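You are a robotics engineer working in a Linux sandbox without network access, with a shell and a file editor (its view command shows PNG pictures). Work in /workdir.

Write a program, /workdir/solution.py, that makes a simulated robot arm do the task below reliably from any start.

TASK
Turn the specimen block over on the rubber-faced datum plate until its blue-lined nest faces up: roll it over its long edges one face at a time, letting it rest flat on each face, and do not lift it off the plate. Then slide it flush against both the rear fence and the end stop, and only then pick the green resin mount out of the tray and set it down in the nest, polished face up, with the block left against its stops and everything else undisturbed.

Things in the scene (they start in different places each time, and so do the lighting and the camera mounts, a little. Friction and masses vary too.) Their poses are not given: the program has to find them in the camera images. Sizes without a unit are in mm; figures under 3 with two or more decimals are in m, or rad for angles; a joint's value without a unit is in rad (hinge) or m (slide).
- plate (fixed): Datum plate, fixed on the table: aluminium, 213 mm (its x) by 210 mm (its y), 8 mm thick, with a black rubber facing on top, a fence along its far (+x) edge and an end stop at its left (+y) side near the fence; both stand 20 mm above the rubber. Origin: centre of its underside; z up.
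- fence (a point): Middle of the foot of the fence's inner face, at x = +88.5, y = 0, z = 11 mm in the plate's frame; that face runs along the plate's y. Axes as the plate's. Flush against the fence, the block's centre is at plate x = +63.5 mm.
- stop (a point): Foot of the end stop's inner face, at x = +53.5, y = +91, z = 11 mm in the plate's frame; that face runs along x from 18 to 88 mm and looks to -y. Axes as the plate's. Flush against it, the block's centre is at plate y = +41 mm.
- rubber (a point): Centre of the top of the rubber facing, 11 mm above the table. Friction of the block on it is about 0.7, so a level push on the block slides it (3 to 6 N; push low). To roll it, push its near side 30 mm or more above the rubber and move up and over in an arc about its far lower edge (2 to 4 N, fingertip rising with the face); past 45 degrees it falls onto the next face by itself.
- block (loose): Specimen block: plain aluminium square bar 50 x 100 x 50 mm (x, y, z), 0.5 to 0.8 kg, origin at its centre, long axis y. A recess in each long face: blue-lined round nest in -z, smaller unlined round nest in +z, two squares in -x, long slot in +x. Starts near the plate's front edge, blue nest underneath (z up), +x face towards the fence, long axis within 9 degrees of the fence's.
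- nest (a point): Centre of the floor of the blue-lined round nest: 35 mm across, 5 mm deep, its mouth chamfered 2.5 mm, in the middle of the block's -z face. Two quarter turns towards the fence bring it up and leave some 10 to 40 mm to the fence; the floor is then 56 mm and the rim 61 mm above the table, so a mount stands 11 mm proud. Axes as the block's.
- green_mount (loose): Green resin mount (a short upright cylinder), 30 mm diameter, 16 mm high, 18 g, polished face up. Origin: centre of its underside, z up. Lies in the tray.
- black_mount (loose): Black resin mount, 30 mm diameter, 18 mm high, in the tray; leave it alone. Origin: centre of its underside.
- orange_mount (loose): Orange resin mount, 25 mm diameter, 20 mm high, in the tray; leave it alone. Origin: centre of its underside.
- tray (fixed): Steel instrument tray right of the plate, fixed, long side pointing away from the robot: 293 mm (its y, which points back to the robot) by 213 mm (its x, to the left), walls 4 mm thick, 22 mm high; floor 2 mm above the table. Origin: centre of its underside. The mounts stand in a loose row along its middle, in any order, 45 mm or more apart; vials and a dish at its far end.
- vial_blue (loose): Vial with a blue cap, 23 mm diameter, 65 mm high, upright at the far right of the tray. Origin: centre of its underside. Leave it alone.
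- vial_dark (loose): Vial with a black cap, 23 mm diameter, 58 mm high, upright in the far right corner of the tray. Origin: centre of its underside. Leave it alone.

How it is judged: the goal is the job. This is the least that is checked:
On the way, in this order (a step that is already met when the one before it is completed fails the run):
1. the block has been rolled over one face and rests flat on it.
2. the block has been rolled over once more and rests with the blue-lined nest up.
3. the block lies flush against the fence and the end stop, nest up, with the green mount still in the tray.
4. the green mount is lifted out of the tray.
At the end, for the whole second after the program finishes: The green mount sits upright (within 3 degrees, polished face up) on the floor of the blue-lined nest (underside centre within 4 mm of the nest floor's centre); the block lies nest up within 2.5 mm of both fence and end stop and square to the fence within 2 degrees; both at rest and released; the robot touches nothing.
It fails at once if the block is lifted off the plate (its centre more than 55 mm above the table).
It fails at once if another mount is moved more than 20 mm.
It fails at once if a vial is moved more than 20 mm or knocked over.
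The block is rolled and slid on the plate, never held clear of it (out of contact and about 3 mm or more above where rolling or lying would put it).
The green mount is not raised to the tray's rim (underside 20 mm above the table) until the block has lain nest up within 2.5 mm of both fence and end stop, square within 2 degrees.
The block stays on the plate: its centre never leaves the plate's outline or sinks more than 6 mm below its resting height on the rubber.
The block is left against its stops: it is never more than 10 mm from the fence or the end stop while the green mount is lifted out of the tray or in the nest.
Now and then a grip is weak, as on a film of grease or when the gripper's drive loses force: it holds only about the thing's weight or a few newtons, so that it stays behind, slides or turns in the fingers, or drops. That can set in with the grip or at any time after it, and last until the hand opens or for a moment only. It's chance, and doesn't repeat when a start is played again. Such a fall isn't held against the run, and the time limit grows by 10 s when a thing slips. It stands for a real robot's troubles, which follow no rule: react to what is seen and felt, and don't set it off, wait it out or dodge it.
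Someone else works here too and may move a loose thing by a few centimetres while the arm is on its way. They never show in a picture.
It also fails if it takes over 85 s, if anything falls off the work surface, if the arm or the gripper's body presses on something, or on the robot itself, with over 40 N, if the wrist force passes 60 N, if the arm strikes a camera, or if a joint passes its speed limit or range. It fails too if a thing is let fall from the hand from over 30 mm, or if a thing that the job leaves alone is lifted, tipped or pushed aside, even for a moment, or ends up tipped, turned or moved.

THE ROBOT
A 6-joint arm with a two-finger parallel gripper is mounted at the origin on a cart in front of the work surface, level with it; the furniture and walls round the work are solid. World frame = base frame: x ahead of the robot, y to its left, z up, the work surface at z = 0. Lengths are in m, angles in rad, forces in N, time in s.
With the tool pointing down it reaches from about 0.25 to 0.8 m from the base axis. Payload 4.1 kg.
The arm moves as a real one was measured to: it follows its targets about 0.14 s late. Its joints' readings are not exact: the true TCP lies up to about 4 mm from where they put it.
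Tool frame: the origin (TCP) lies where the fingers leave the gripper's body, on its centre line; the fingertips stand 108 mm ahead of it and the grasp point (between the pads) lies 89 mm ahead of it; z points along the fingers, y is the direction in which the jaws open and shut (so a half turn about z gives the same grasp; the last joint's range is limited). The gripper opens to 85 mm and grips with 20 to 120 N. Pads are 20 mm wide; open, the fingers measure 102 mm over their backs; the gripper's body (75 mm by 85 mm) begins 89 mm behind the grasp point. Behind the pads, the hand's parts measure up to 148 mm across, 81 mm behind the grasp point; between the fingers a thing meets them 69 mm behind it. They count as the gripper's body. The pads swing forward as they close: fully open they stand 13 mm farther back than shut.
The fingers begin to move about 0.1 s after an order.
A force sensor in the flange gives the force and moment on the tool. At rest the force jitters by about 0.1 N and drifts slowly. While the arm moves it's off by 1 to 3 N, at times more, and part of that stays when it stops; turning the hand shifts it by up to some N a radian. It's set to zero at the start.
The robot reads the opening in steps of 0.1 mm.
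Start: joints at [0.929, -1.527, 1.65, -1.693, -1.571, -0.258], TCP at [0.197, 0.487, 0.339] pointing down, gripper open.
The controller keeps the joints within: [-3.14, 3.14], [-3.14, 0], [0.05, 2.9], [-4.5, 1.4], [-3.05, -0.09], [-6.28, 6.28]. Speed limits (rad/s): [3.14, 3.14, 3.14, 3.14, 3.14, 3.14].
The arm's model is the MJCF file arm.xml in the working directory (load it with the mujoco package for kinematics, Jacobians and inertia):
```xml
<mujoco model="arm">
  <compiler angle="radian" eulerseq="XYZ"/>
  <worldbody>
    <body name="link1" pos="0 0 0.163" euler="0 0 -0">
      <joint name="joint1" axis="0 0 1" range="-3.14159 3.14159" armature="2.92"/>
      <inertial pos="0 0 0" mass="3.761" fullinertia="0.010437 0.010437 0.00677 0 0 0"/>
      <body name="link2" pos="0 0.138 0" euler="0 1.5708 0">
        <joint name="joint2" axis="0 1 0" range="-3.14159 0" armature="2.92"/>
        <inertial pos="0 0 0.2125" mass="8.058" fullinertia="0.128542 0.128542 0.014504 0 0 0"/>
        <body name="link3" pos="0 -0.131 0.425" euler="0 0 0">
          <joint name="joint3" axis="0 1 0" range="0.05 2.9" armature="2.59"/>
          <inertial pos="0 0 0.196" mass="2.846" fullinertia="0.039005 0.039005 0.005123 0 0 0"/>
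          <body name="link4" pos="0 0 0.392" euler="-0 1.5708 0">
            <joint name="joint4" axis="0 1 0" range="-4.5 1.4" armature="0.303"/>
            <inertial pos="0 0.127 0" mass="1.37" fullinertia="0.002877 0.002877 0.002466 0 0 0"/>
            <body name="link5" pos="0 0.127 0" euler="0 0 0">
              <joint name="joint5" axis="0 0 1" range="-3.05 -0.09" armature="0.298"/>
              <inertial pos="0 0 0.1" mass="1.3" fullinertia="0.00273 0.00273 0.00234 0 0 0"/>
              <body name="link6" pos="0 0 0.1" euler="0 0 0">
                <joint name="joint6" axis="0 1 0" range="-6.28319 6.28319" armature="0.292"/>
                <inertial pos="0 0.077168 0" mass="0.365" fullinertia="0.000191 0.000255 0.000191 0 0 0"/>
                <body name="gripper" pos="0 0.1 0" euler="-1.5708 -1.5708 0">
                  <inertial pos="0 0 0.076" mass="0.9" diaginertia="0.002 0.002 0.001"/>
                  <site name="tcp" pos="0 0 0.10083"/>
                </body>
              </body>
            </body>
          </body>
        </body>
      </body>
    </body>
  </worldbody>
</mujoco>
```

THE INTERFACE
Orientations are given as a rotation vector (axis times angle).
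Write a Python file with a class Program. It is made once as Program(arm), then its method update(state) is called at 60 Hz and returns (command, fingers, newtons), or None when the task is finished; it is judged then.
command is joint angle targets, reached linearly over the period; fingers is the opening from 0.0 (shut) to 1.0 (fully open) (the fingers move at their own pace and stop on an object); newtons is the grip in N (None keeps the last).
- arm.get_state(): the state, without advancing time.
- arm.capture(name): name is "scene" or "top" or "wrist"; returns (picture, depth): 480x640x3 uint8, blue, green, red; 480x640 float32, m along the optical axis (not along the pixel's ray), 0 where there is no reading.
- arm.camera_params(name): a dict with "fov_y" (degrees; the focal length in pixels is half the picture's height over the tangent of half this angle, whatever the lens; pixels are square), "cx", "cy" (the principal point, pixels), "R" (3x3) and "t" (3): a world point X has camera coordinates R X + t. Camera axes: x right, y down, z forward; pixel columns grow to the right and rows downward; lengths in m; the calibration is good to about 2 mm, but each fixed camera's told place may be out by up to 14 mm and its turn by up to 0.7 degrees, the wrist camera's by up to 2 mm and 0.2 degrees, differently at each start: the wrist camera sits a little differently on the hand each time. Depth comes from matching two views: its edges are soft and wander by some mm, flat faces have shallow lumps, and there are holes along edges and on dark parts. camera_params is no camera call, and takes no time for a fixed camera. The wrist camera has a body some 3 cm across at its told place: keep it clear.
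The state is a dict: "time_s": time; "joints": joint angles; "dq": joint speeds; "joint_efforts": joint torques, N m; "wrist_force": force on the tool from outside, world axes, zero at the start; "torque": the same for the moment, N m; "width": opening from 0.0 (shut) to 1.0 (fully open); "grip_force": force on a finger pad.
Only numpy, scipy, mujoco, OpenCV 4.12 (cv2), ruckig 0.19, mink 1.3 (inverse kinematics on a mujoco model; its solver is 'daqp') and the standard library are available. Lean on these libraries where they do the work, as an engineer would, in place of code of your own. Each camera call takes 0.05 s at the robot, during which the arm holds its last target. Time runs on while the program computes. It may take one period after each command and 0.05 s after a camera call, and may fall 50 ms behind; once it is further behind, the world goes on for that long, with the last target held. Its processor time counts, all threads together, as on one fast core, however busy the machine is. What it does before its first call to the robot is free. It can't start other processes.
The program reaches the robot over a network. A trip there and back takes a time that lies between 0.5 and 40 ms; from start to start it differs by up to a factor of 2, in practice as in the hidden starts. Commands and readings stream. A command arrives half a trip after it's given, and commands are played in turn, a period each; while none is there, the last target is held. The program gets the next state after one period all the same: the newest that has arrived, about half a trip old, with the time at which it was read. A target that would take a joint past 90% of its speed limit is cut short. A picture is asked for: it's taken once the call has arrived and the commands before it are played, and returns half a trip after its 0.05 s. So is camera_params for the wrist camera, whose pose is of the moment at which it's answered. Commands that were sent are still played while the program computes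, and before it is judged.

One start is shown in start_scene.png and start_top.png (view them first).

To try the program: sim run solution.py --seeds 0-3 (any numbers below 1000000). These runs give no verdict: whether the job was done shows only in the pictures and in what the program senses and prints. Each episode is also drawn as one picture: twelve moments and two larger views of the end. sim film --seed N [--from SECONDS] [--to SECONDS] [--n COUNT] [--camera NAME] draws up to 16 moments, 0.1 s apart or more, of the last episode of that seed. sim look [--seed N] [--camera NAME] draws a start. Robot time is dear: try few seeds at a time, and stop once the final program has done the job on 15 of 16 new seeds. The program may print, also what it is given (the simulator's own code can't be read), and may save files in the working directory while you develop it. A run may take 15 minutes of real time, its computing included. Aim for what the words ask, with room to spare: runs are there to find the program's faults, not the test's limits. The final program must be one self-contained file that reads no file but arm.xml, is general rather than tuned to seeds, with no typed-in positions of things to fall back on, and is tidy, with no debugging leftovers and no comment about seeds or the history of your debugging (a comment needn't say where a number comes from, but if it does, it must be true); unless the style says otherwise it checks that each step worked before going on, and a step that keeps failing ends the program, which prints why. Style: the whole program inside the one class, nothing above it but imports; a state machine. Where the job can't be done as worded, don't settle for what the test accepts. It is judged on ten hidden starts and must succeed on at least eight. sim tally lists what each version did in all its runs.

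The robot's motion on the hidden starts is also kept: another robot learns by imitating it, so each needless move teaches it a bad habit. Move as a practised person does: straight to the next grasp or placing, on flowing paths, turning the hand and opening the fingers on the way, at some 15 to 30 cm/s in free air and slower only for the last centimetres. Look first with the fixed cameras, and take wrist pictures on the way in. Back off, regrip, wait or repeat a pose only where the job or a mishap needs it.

View /workdir/start_scene.png

View /workdir/start_top.png

```bash
cd /workdir; ls -la; sim --help; cat arm.xml | head -5; nproc; python -V
```

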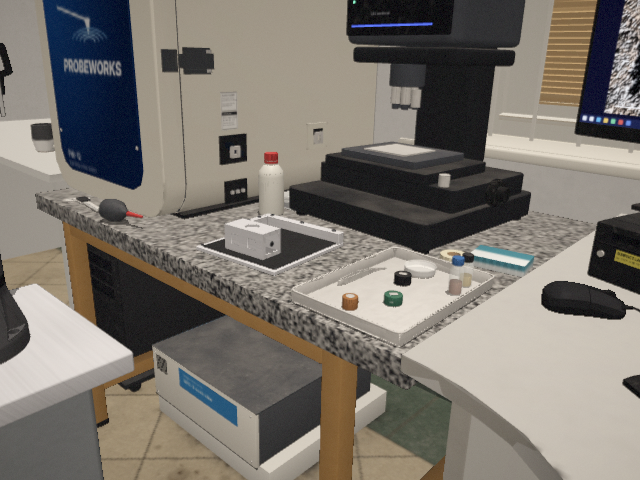

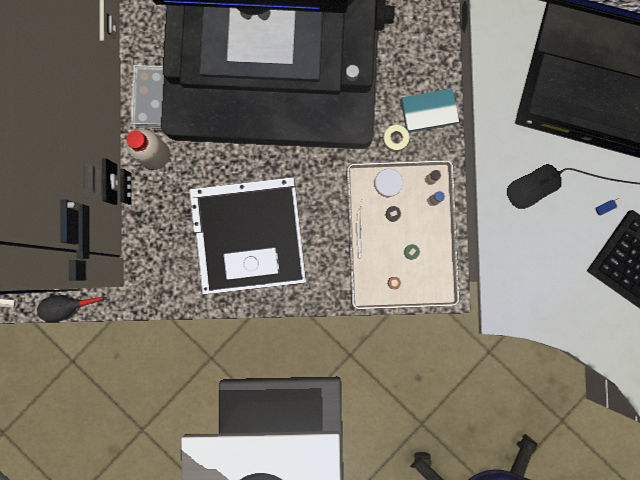

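```text
total 980
drwxr-xr-x  3 agent agent   4096 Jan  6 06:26 .
drwxr-xr-x 23 root  root    4096 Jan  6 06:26 ..
-rw-r--r--  1 agent agent   1909 Jan  1  1970 arm.xml
drwxr-xr-x  2 agent agent   4096 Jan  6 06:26 pics
-rw-r--r--  1 agent agent 479533 Jan  1  1970 start_scene.png
-rw-r--r--  1 agent agent 500693 Jan  1  1970 start_top.png
usage: sim [-h] {run,look,film,tally} ...

positional arguments:
  {run,look,film,tally}

options:
  -h, --help            show this help message and exit
<mujoco model="arm">
  <compiler angle="radian" eulerseq="XYZ"/>
  <worldbody>
    <body name="link1" pos="0 0 0.163" euler="0 0 -0">
      <joint name="joint1" axis="0 0 1" range="-3.14159 3.14159" armature="2.92"/>
4
Python 3.13.15
```

```bash
cd /workdir; for c in run look film tally; do sim $c --help; done; ls pics; sim tally
```

```text
usage: sim run [-h] [--seeds SEEDS] [--film] program

positional arguments:
  program

options:
  -h, --help     show this help message and exit
  --seeds SEEDS
  --film
usage: sim look [-h] [--seed SEED] [--camera CAMERA]

options:
  -h, --help       show this help message and exit
  --seed SEED
  --camera CAMERA
usage: sim film [-h] [--seed SEED] [--from START] [--to STOP] [--n N]
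                [--camera CAMERA]

options:
  -h, --help       show this help message and exit
  --seed SEED
  --from START
  --to STOP
  --n N
  --camera CAMERA
usage: sim tally [-h] [program]

positional arguments:
  program

options:
  -h, --help  show this help message and exit
no runs yet
```

```bash
cd /workdir; mkdir -p dev data; cat > dev/cap.py <<'E'
import numpy as np, pickle, time, os
class Program:
    def __init__(s, arm):
        s.arm=arm
        d={}
        d['state']=arm.get_state()
        for n in ('top','scene','wrist'):
            d[n]=arm.capture(n); d[n+'_p']=arm.camera_params(n)
        d['top2']=arm.capture('top')
        k=len(os.listdir('/workdir/data'))
        pickle.dump(d,open(f'/workdir/data/start{k}.pkl','wb'))
        print(k,d['state'],d['top_p'],d['scene_p'],d['wrist_p'],arm.get_state()['time_s'])
    def update(s,st): return None
E
sim run dev/cap.py --seeds 0-5; ls data pics
```

```text
seed 0: ran (1.57 s)
  peaks (forces smoothed over 0.04 s; joint_speed as a share of its limit): {'wrist_N': 0.03, 'joint_speed': 0.0}
  printed:
    2 {'time_s': 0.0, 'joints': array([ 0.928896, -1.527096,  1.649604, -1.6932  , -1.5708  , -0.258108]), 'dq': array([ 0.00056291, -0.00045272, -0.00118215, -0.00059894, -0.00137404,
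            0.00010181]), 'joint_efforts': array([ 1.24360643e-02, -2.49625745e+01, -2.29411782e+01, -2.52247017e+00,
           -3.60526634e-03,  6.08679497e-03]), 'wrist_force': array([0., 0., 0.]), 'torque': array([-2.77024004e-05, -3.89781624e-04,  2.35782958e-04]), 'grip_force': 0.0, 'width': 1.0004683840749415} {'fov_y': 39.45546579830112, 'cx': 320.1238532958542, 'cy': 241.3955750808565, 'R': array([[-3.00457943e-03, -9.99995065e-01,  9.17778069e-04],
           [-9.97709408e-01,  2.93568644e-03, -6.75819363e-02],
           [ 6.75789084e-02, -1.11873111e-03, -9.97713305e-01]]), 't': array([-0.11108312,  0.57035432,  1.33359666])} {'fov_y': 47.85274414191506, 'cx': 320.6292127324785, 'cy': 240.34549309956753, 'R': array([[ 0.66419363, -0.74664154, -0.037057  ],
           [-0.24514723, -0.17071155, -0.95433768],
           [ 0.7062221 ,  0.64294943, -0.29642263]]), 't': array([-0.46878289,  0.16304692,  0.68936325])} {'fov_y': 63.88082239930091, 'cx': 319.5513450908268, 'cy': 236.51117572613597, 'R': array([[ 9.27186832e-01, -3.74599187e-01,  1.65293537e-04],
           [-3.61868963e-01, -8.95563469e-01,  2.58876277e-01],
           [-9.68268118e-02, -2.40086489e-01, -9.65910475e-01]]), 't': array([0.00546818, 0.4744192 , 0.56148252])} 0.2583
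seed 1: ran (1.57 s)
  peaks (forces smoothed over 0.04 s; joint_speed as a share of its limit): {'wrist_N': 0.03, 'joint_speed': 0.0}
  printed:
    0 {'time_s': 0.0, 'joints': array([ 0.928896, -1.527096,  1.649604, -1.6932  , -1.5708  , -0.258096]), 'dq': array([-0.00022866,  0.00010528, -0.00101333, -0.00017017,  0.00082865,
            0.00110059]), 'joint_efforts': array([ 1.57252689e-02, -2.49824643e+01, -2.29336711e+01, -2.52021763e+00,
            1.31557881e-02,  1.41444466e-02]), 'wrist_force': array([0., 0., 0.]), 'torque': array([0.00451779, 0.00301169, 0.00170235]), 'grip_force': 0.0, 'width': 1.0004683840749415} {'fov_y': 39.45546579830112, 'cx': 320.1238532958542, 'cy': 241.3955750808565, 'R': array([[-1.90132175e-02, -9.99819140e-01,  4.29234114e-04],
           [-9.98862491e-01,  1.89762450e-02, -4.37450099e-02],
           [ 4.37289530e-02, -1.26047924e-03, -9.99042637e-01]]), 't': array([-0.1105901 ,  0.52961862,  1.33642282])} {'fov_y': 47.85274414191506, 'cx': 320.6292127324785, 'cy': 240.34549309956753, 'R': array([[ 0.669237  , -0.7430302 , -0.00528734],
           [-0.22390354, -0.19487162, -0.9549305 ],
           [ 0.70851184,  0.64025868, -0.29678239]]), 't': array([-0.47398684,  0.15130272,  0.65907885])} {'fov_y': 63.88082239930091, 'cx': 319.5513450908268, 'cy': 236.51117572613597, 'R': array([[ 9.27186830e-01, -3.74599192e-01,  1.65305284e-04],
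           [-3.61868960e-01, -8.95563438e-01,  2.58876388e-01],
           [-9.68268446e-02, -2.40086597e-01, -9.65910445e-01]]), 't': array([0.00546844, 0.47441833, 0.56148594])} 0.2583
seed 2: ran (1.54 s)
  peaks (forces smoothed over 0.04 s; joint_speed as a share of its limit): {'wrist_N': 0.03, 'joint_speed': 0.0}
  printed:
    1 {'time_s': 0.0, 'joints': array([ 0.928908, -1.527096,  1.649604, -1.6932  , -1.5708  , -0.258096]), 'dq': array([-0.0003714 , -0.00060939,  0.00069206,  0.00029047,  0.000274  ,
           -0.00073987]), 'joint_efforts': array([ 1.24905534e-02, -2.49958344e+01, -2.29417710e+01, -2.52277255e+00,
           -2.22895892e-03, -1.09062799e-02]), 'wrist_force': array([0., 0., 0.]), 'torque': array([-6.93532124e-05,  6.56336280e-04,  4.94938891e-04]), 'grip_force': 0.0, 'width': 1.0004683840749415} {'fov_y': 39.45546579830112, 'cx': 320.1238532958542, 'cy': 241.3955750808565, 'R': array([[-0.03065783, -0.99950537, -0.00700856],
           [-0.99714523,  0.031068  , -0.06881986],
           [ 0.06900356,  0.00487868, -0.99760448]]), 't': array([-0.10628009,  0.56057165,  1.36159412])} {'fov_y': 47.85274414191506, 'cx': 320.6292127324785, 'cy': 240.34549309956753, 'R': array([[ 0.670002  , -0.74235846, -0.00110803],
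           [-0.22593846, -0.20249439, -0.95286297],
           [ 0.70714152,  0.63867044, -0.30339898]]), 't': array([-0.46762636,  0.14105858,  0.68998938])} {'fov_y': 63.88082239930091, 'cx': 319.5513450908268, 'cy': 236.51117572613597, 'R': array([[ 9.27186758e-01, -3.74599371e-01,  1.65491582e-04],
           [-3.61869196e-01, -8.95563394e-01,  2.58876210e-01],
           [-9.68266571e-02, -2.40086480e-01, -9.65910493e-01]]), 't': array([0.00547106, 0.47441364, 0.5614878 ])} 0.2417
seed 3: ran (1.57 s)
  peaks (forces smoothed over 0.04 s; joint_speed as a share of its limit): {'wrist_N': 0.03, 'joint_speed': 0.0}
  printed:
    3 {'time_s': 0.0, 'joints': array([ 0.928896, -1.527096,  1.649604, -1.6932  , -1.5708  , -0.258096]), 'dq': array([-5.59913381e-04,  4.75426831e-04,  8.94190568e-05,  5.18324898e-04,
           -6.45722739e-04, -4.71060785e-04]), 'joint_efforts': array([-2.04437746e-04, -2.50182976e+01, -2.29451881e+01, -2.50575570e+00,
            4.92859007e-03, -2.15551617e-03]), 'wrist_force': array([0., 0., 0.]), 'torque': array([-0.00355661,  0.00055706,  0.00271129]), 'grip_force': 0.0, 'width': 1.0004683840749415} {'fov_y': 39.45546579830112, 'cx': 320.1238532958542, 'cy': 241.3955750808565, 'R': array([[-0.01219865, -0.99992475,  0.00130182],
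           [-0.99860826,  0.01211576, -0.05132976],
           [ 0.05131013, -0.00192616, -0.99868091]]), 't': array([-0.12620568,  0.54831002,  1.36288407])} {'fov_y': 47.85274414191506, 'cx': 320.6292127324785, 'cy': 240.34549309956753, 'R': array([[ 0.69146647, -0.72185229,  0.0283442 ],
           [-0.19734101, -0.22648646, -0.95381361],
           [ 0.69493211,  0.65393666, -0.29905885]]), 't': array([-0.45791217,  0.13732267,  0.68253176])} {'fov_y': 63.88082239930091, 'cx': 319.5513450908268, 'cy': 236.51117572613597, 'R': array([[ 9.27186832e-01, -3.74599187e-01,  1.65293537e-04],
           [-3.61868963e-01, -8.95563469e-01,  2.58876277e-01],
           [-9.68268118e-02, -2.40086489e-01, -9.65910475e-01]]), 't': array([0.00546917, 0.4744173 , 0.56148439])} 0.2667
seed 4: ran (1.58 s)
  peaks (forces smoothed over 0.04 s; joint_speed as a share of its limit): {'wrist_N': 0.03, 'joint_speed': 0.0}
  printed:
    5 {'time_s': 0.0, 'joints': array([ 0.928896, -1.527096,  1.649604, -1.6932  , -1.5708  , -0.258096]), 'dq': array([-0.0001346 ,  0.00017456, -0.00036144, -0.00063348, -0.00094792,
            0.0003741 ]), 'joint_efforts': array([ 9.84533446e-03, -2.50076030e+01, -2.29452560e+01, -2.51675755e+00,
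           -1.57937635e-02, -8.28055068e-03]), 'wrist_force': array([0., 0., 0.]), 'torque': array([ 0.00063091, -0.00118002,  0.00552191]), 'grip_force': 0.0, 'width': 1.0004683840749415} {'fov_y': 39.45546579830112, 'cx': 320.1238532958542, 'cy': 241.3955750808565, 'R': array([[-0.03815655, -0.99925896,  0.00506025],
           [-0.99683076,  0.03770911, -0.07004613],
           [ 0.0698034 , -0.00771693, -0.99753092]]), 't': array([-0.11061742,  0.57006786,  1.31421434])} {'fov_y': 47.85274414191506, 'cx': 320.6292127324785, 'cy': 240.34549309956753, 'R': array([[ 0.66641727, -0.74557547,  0.00228892],
           [-0.24668657, -0.22339071, -0.94299646],
           [ 0.70358636,  0.62786448, -0.33279488]]), 't': array([-0.46735066,  0.14995789,  0.67282823])} {'fov_y': 63.88082239930091, 'cx': 319.5513450908268, 'cy': 236.51117572613597, 'R': array([[ 9.27186757e-01, -3.74599372e-01,  1.65434942e-04],
           [-3.61869185e-01, -8.95563403e-01,  2.58876194e-01],
           [-9.68267025e-02, -2.40086445e-01, -9.65910497e-01]]), 't': array([0.00546765, 0.47441974, 0.56148666])} 0.275
seed 5: ran (1.57 s)
  peaks (forces smoothed over 0.04 s; joint_speed as a share of its limit): {'wrist_N': 0.03, 'joint_speed': 0.0}
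  printed:
    4 {'time_s': 0.0, 'joints': array([ 0.928896, -1.527096,  1.649604, -1.6932  , -1.5708  , -0.258108]), 'dq': array([ 3.01547080e-04,  1.11156293e-03, -5.93909262e-04, -1.14419312e-03,
           -6.68042995e-05,  8.38154615e-05]), 'joint_efforts': array([ 1.13456540e-02, -2.50354025e+01, -2.29604484e+01, -2.50976655e+00,
           -1.98647384e-02,  7.08122443e-03]), 'wrist_force': array([0., 0., 0.]), 'torque': array([-0.00531424, -0.00186908, -0.00045338]), 'grip_force': 0.0, 'width': 1.0004683840749415} {'fov_y': 39.45546579830112, 'cx': 320.1238532958542, 'cy': 241.3955750808565, 'R': array([[-0.02524677, -0.99967849,  0.00235093],
           [-0.99666768,  0.02498813, -0.07764747],
           [ 0.07756376, -0.00430344, -0.99697811]]), 't': array([-0.11502736,  0.55826667,  1.34426276])} {'fov_y': 47.85274414191506, 'cx': 320.6292127324785, 'cy': 240.34549309956753, 'R': array([[ 0.66021828, -0.75097   , -0.01248519],
           [-0.21798672, -0.17568334, -0.96000893],
           [ 0.71874447,  0.63653705, -0.27969084]]), 't': array([-0.46358639,  0.17097063,  0.65131306])} {'fov_y': 63.88082239930091, 'cx': 319.5513450908268, 'cy': 236.51117572613597, 'R': array([[ 9.27186830e-01, -3.74599192e-01,  1.65305284e-04],
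           [-3.61868960e-01, -8.95563438e-01,  2.58876388e-01],
           [-9.68268446e-02, -2.40086597e-01, -9.65910445e-01]]), 't': array([0.00547098, 0.47441395, 0.56148559])} 0.2583
6 run
data:
start0.pkl
start1.pkl
start2.pkl
start3.pkl
start4.pkl
start5.pkl

pics:
```

```bash
cd /workdir; cat > dev/v1.py <<'E'
import numpy as np, pickle, cv2, mujoco
def cloud(dep,p):
    f=240/np.tan(np.radians(p['fov_y'])/2)
    v,u=np.mgrid[:480,:640]
    c=np.stack([(u-p['cx'])/f*dep,(v-p['cy'])/f*dep,dep],-1)
    return (c-p['t'])@p['R']
if __name__=='__main__':
  rows=[]
  for k in range(6):
    d=pickle.load(open(f'data/start{k}.pkl','rb'))
    im,dep=d['top']; P=cloud(dep,d['top_p'])
    z=np.clip((P[...,2]+.02)/.1*255,0,255).astype(np.uint8); zc=cv2.applyColorMap(z,cv2.COLORMAP_TURBO); zc[dep==0]=0
    rows.append(cv2.resize(np.hstack([im[110:340,110:490],zc[110:340,110:490]]),None,fx=2,fy=2,interpolation=cv2.INTER_CUBIC))
  cv2.imwrite('pics/a.png',np.vstack(rows[:3]));cv2.imwrite('pics/b.png',np.vstack(rows[3:]))
  im,dep=d['scene']; P=cloud(dep,d['scene_p'])
  z=np.clip((P[...,2]+.02)/.1*255,0,255).astype(np.uint8); zc=cv2.applyColorMap(z,cv2.COLORMAP_TURBO); zc[dep==0]=0
  w,wd=d['wrist'];wc=cv2.applyColorMap(np.clip(wd/.6*255,0,255).astype(np.uint8),cv2.COLORMAP_TURBO)
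  cv2.imwrite('pics/c.png',np.vstack([np.hstack([im,zc]),np.hstack([w,wc])]))
  m=mujoco.MjModel.from_xml_path('arm.xml');D=mujoco.MjData(m);D.qpos[:]=d['state']['joints'];mujoco.mj_forward(m,D)
  R=D.site_xmat[0].reshape(3,3);p=D.site_xpos[0];print(p,R)
  for n in('wrist','top','scene'):
    c=d[n+'_p'];print(n,-c['R'].T@c['t'])
  c=d['wrist_p'];print(R.T@(-c['R'].T@c['t']-p),R.T@c['R'].T)
E
python dev/v1.py
```

View /workdir/pics/a.png

View /workdir/pics/b.png

View /workdir/pics/c.png

```text
[0.19658657 0.48680094 0.33884848] [[ 3.74447311e-01  9.27248191e-01 -6.05127645e-05]
 [ 9.27248187e-01 -3.74447315e-01 -9.30203461e-05]
 [-1.08911790e-04 -2.12791327e-05 -9.99999994e-01]]
wrist [0.22097525 0.56172647 0.41952897]
top [ 0.47230377 -0.12189051  1.35146024]
scene [-0.12494961 -0.73739094  0.36639328]
[ 0.07859805 -0.00544303 -0.08068894] [[-1.64018876e-04 -9.65938679e-01 -2.58771020e-01]
 [ 9.99999969e-01 -2.06743746e-04  1.37893765e-04]
 [-1.86696211e-04 -2.58770989e-01  9.65938683e-01]]
```

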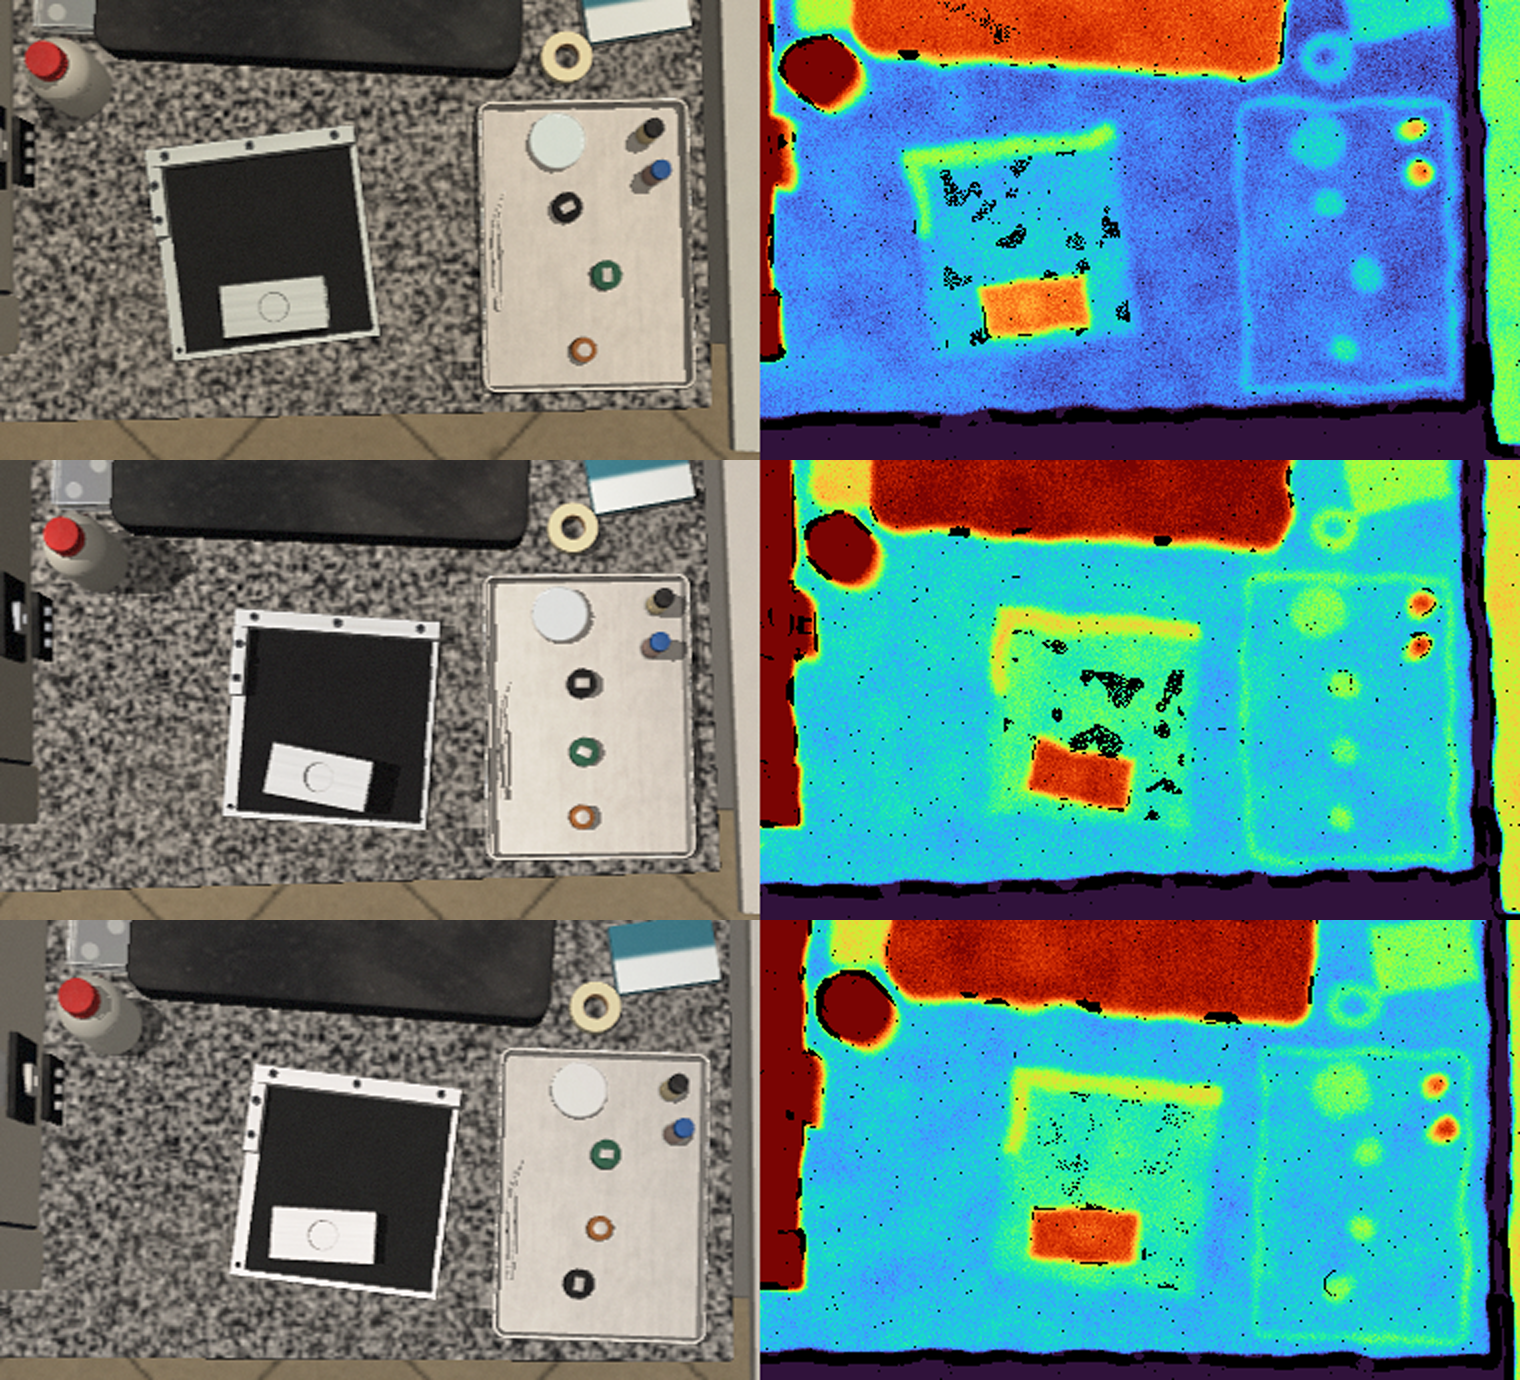

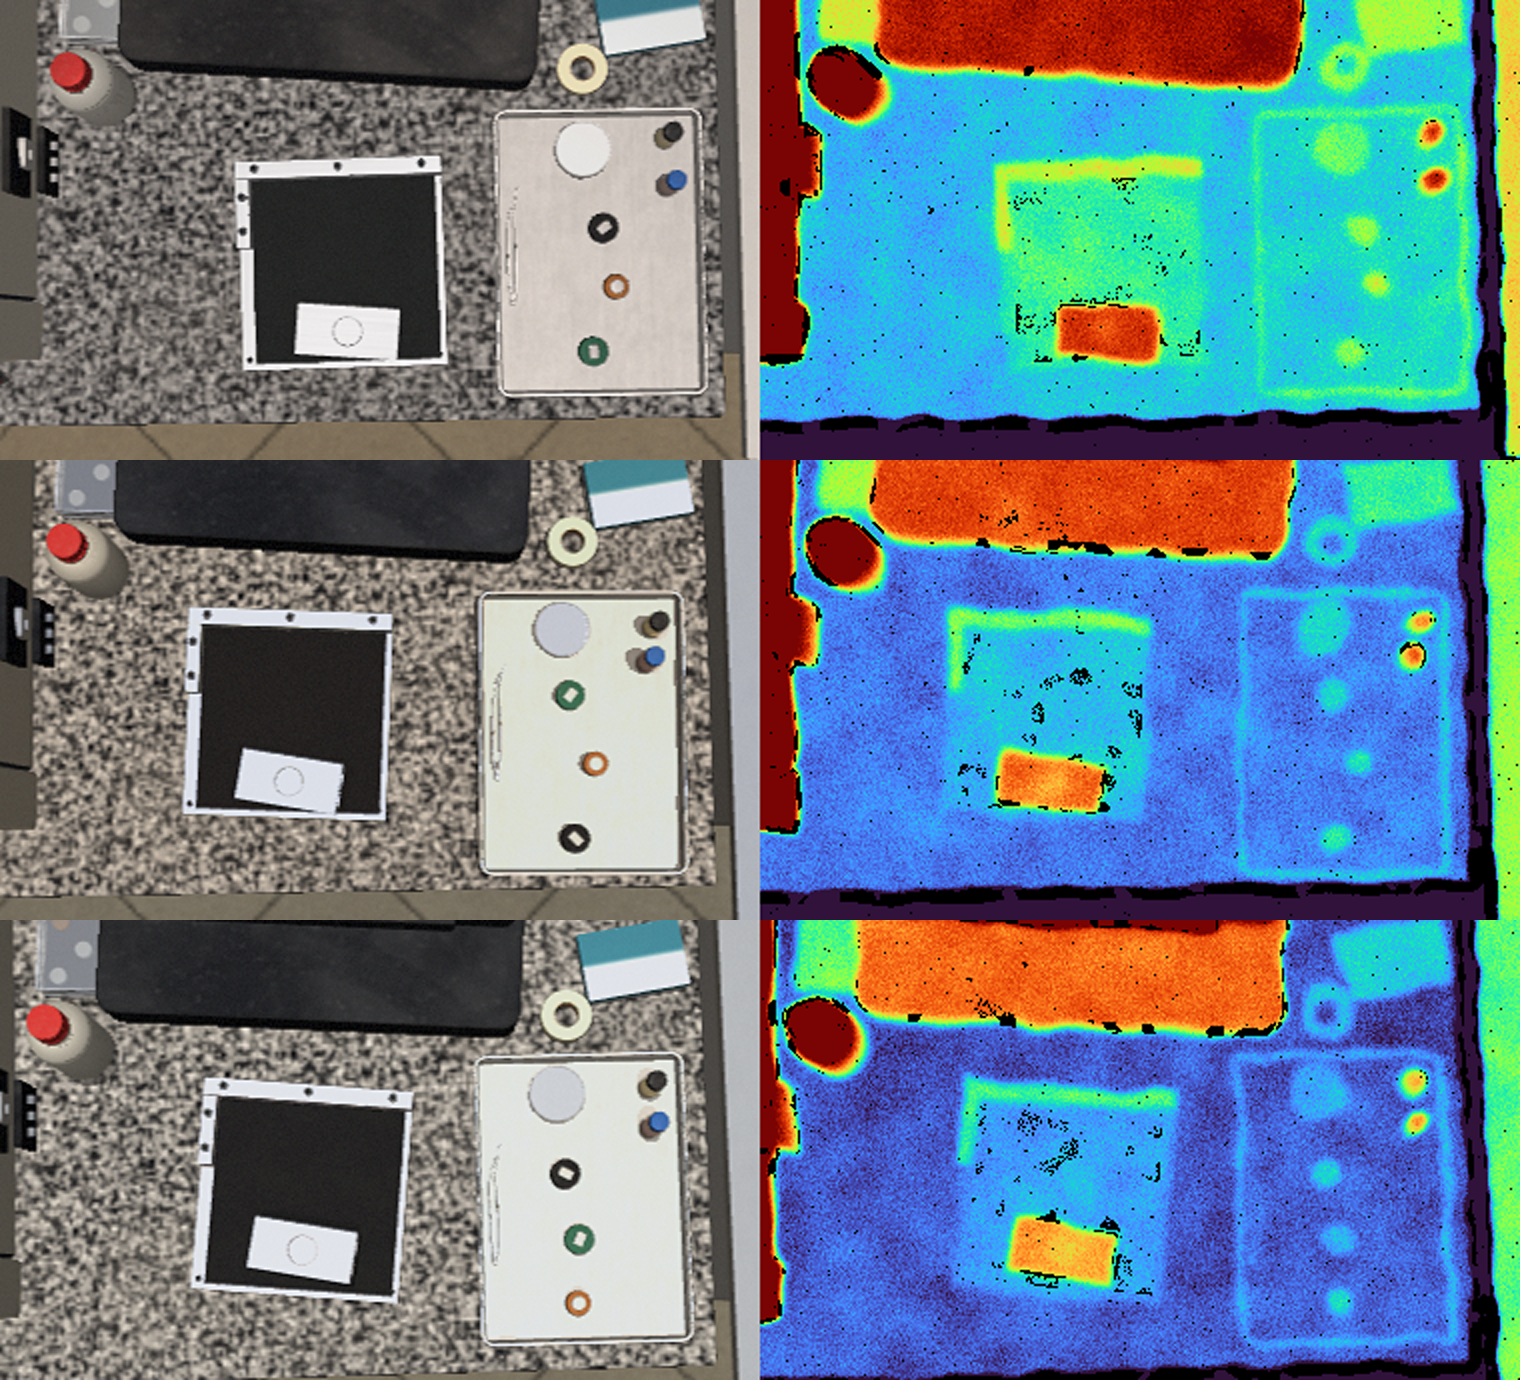

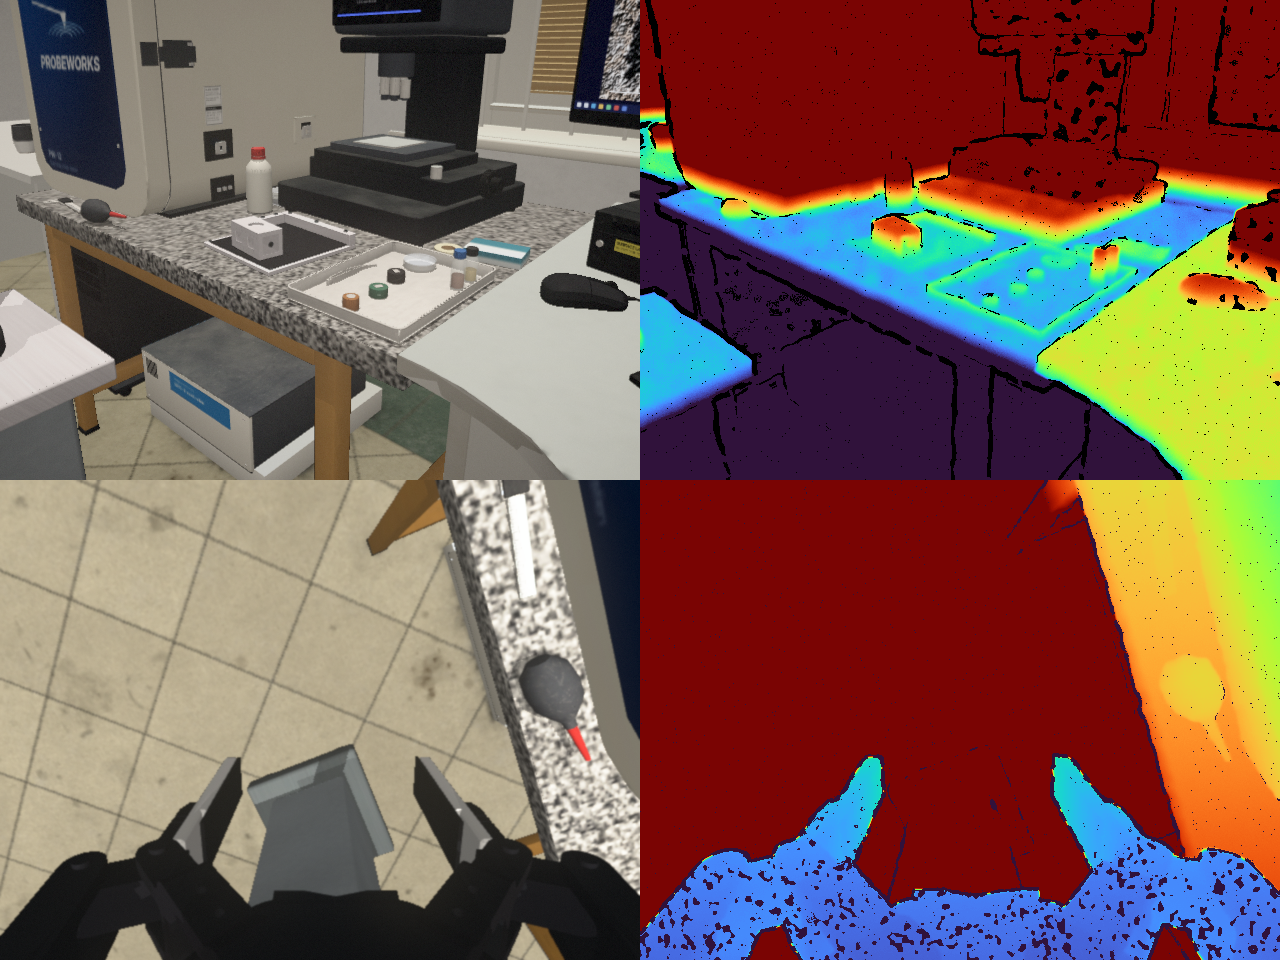

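```bash
cd /workdir; cat > dev/v2.py <<'E'
import numpy as np, pickle, cv2
from v1 import cloud
d=pickle.load(open('data/start3.pkl','rb'))
A=np.full((1200,1200,3),255,np.uint8);B=np.full((800,1200,3),255,np.uint8)
Ps=[];Cs=[]
for n in('top','scene'):
    im,dep=d[n];P=cloud(dep,d[n+'_p']);m=(dep>0)&(P[...,2]>-.03);Ps.append(P[m]);Cs.append(im[m])
P=np.vstack(Ps);C=np.vstack(Cs);o=np.argsort(P[:,2]);P=P[o];C=C[o]
for p,c in zip(P,C):
    cv2.circle(A,(int(600-p[1]*1000),int(1150-p[0]*1000)),1,c.tolist(),-1)
    if -.4<p[1]<.2: cv2.circle(B,(int(p[0]*1000),int(750-p[2]*1000)),1,c.tolist(),-1)
for i in range(12):
    cv2.line(A,(i*100,0),(i*100,1200),(0,0,255));cv2.line(A,(0,50+i*100),(1200,50+i*100),(0,0,255))
    cv2.putText(A,f'y{.6-i*.1:.1f}',(i*100,1190),0,.5,(255,0,0));cv2.putText(A,f'x{1.1-i*.1:.1f}',(0,50+i*100),0,.5,(255,0,0))
    cv2.line(B,(i*100,0),(i*100,1200),(0,0,255));cv2.line(B,(0,50+i*100),(1200,50+i*100),(0,0,255))
    cv2.putText(B,f'x{i*.1:.1f}',(i*100,790),0,.5,(255,0,0));cv2.putText(B,f'z{.7-i*.1:.1f}',(0,50+i*100),0,.5,(255,0,0))
cv2.imwrite('pics/a.png',np.vstack([A[100:],B]))
E
python dev/v2.py
```

View /workdir/pics/a.png

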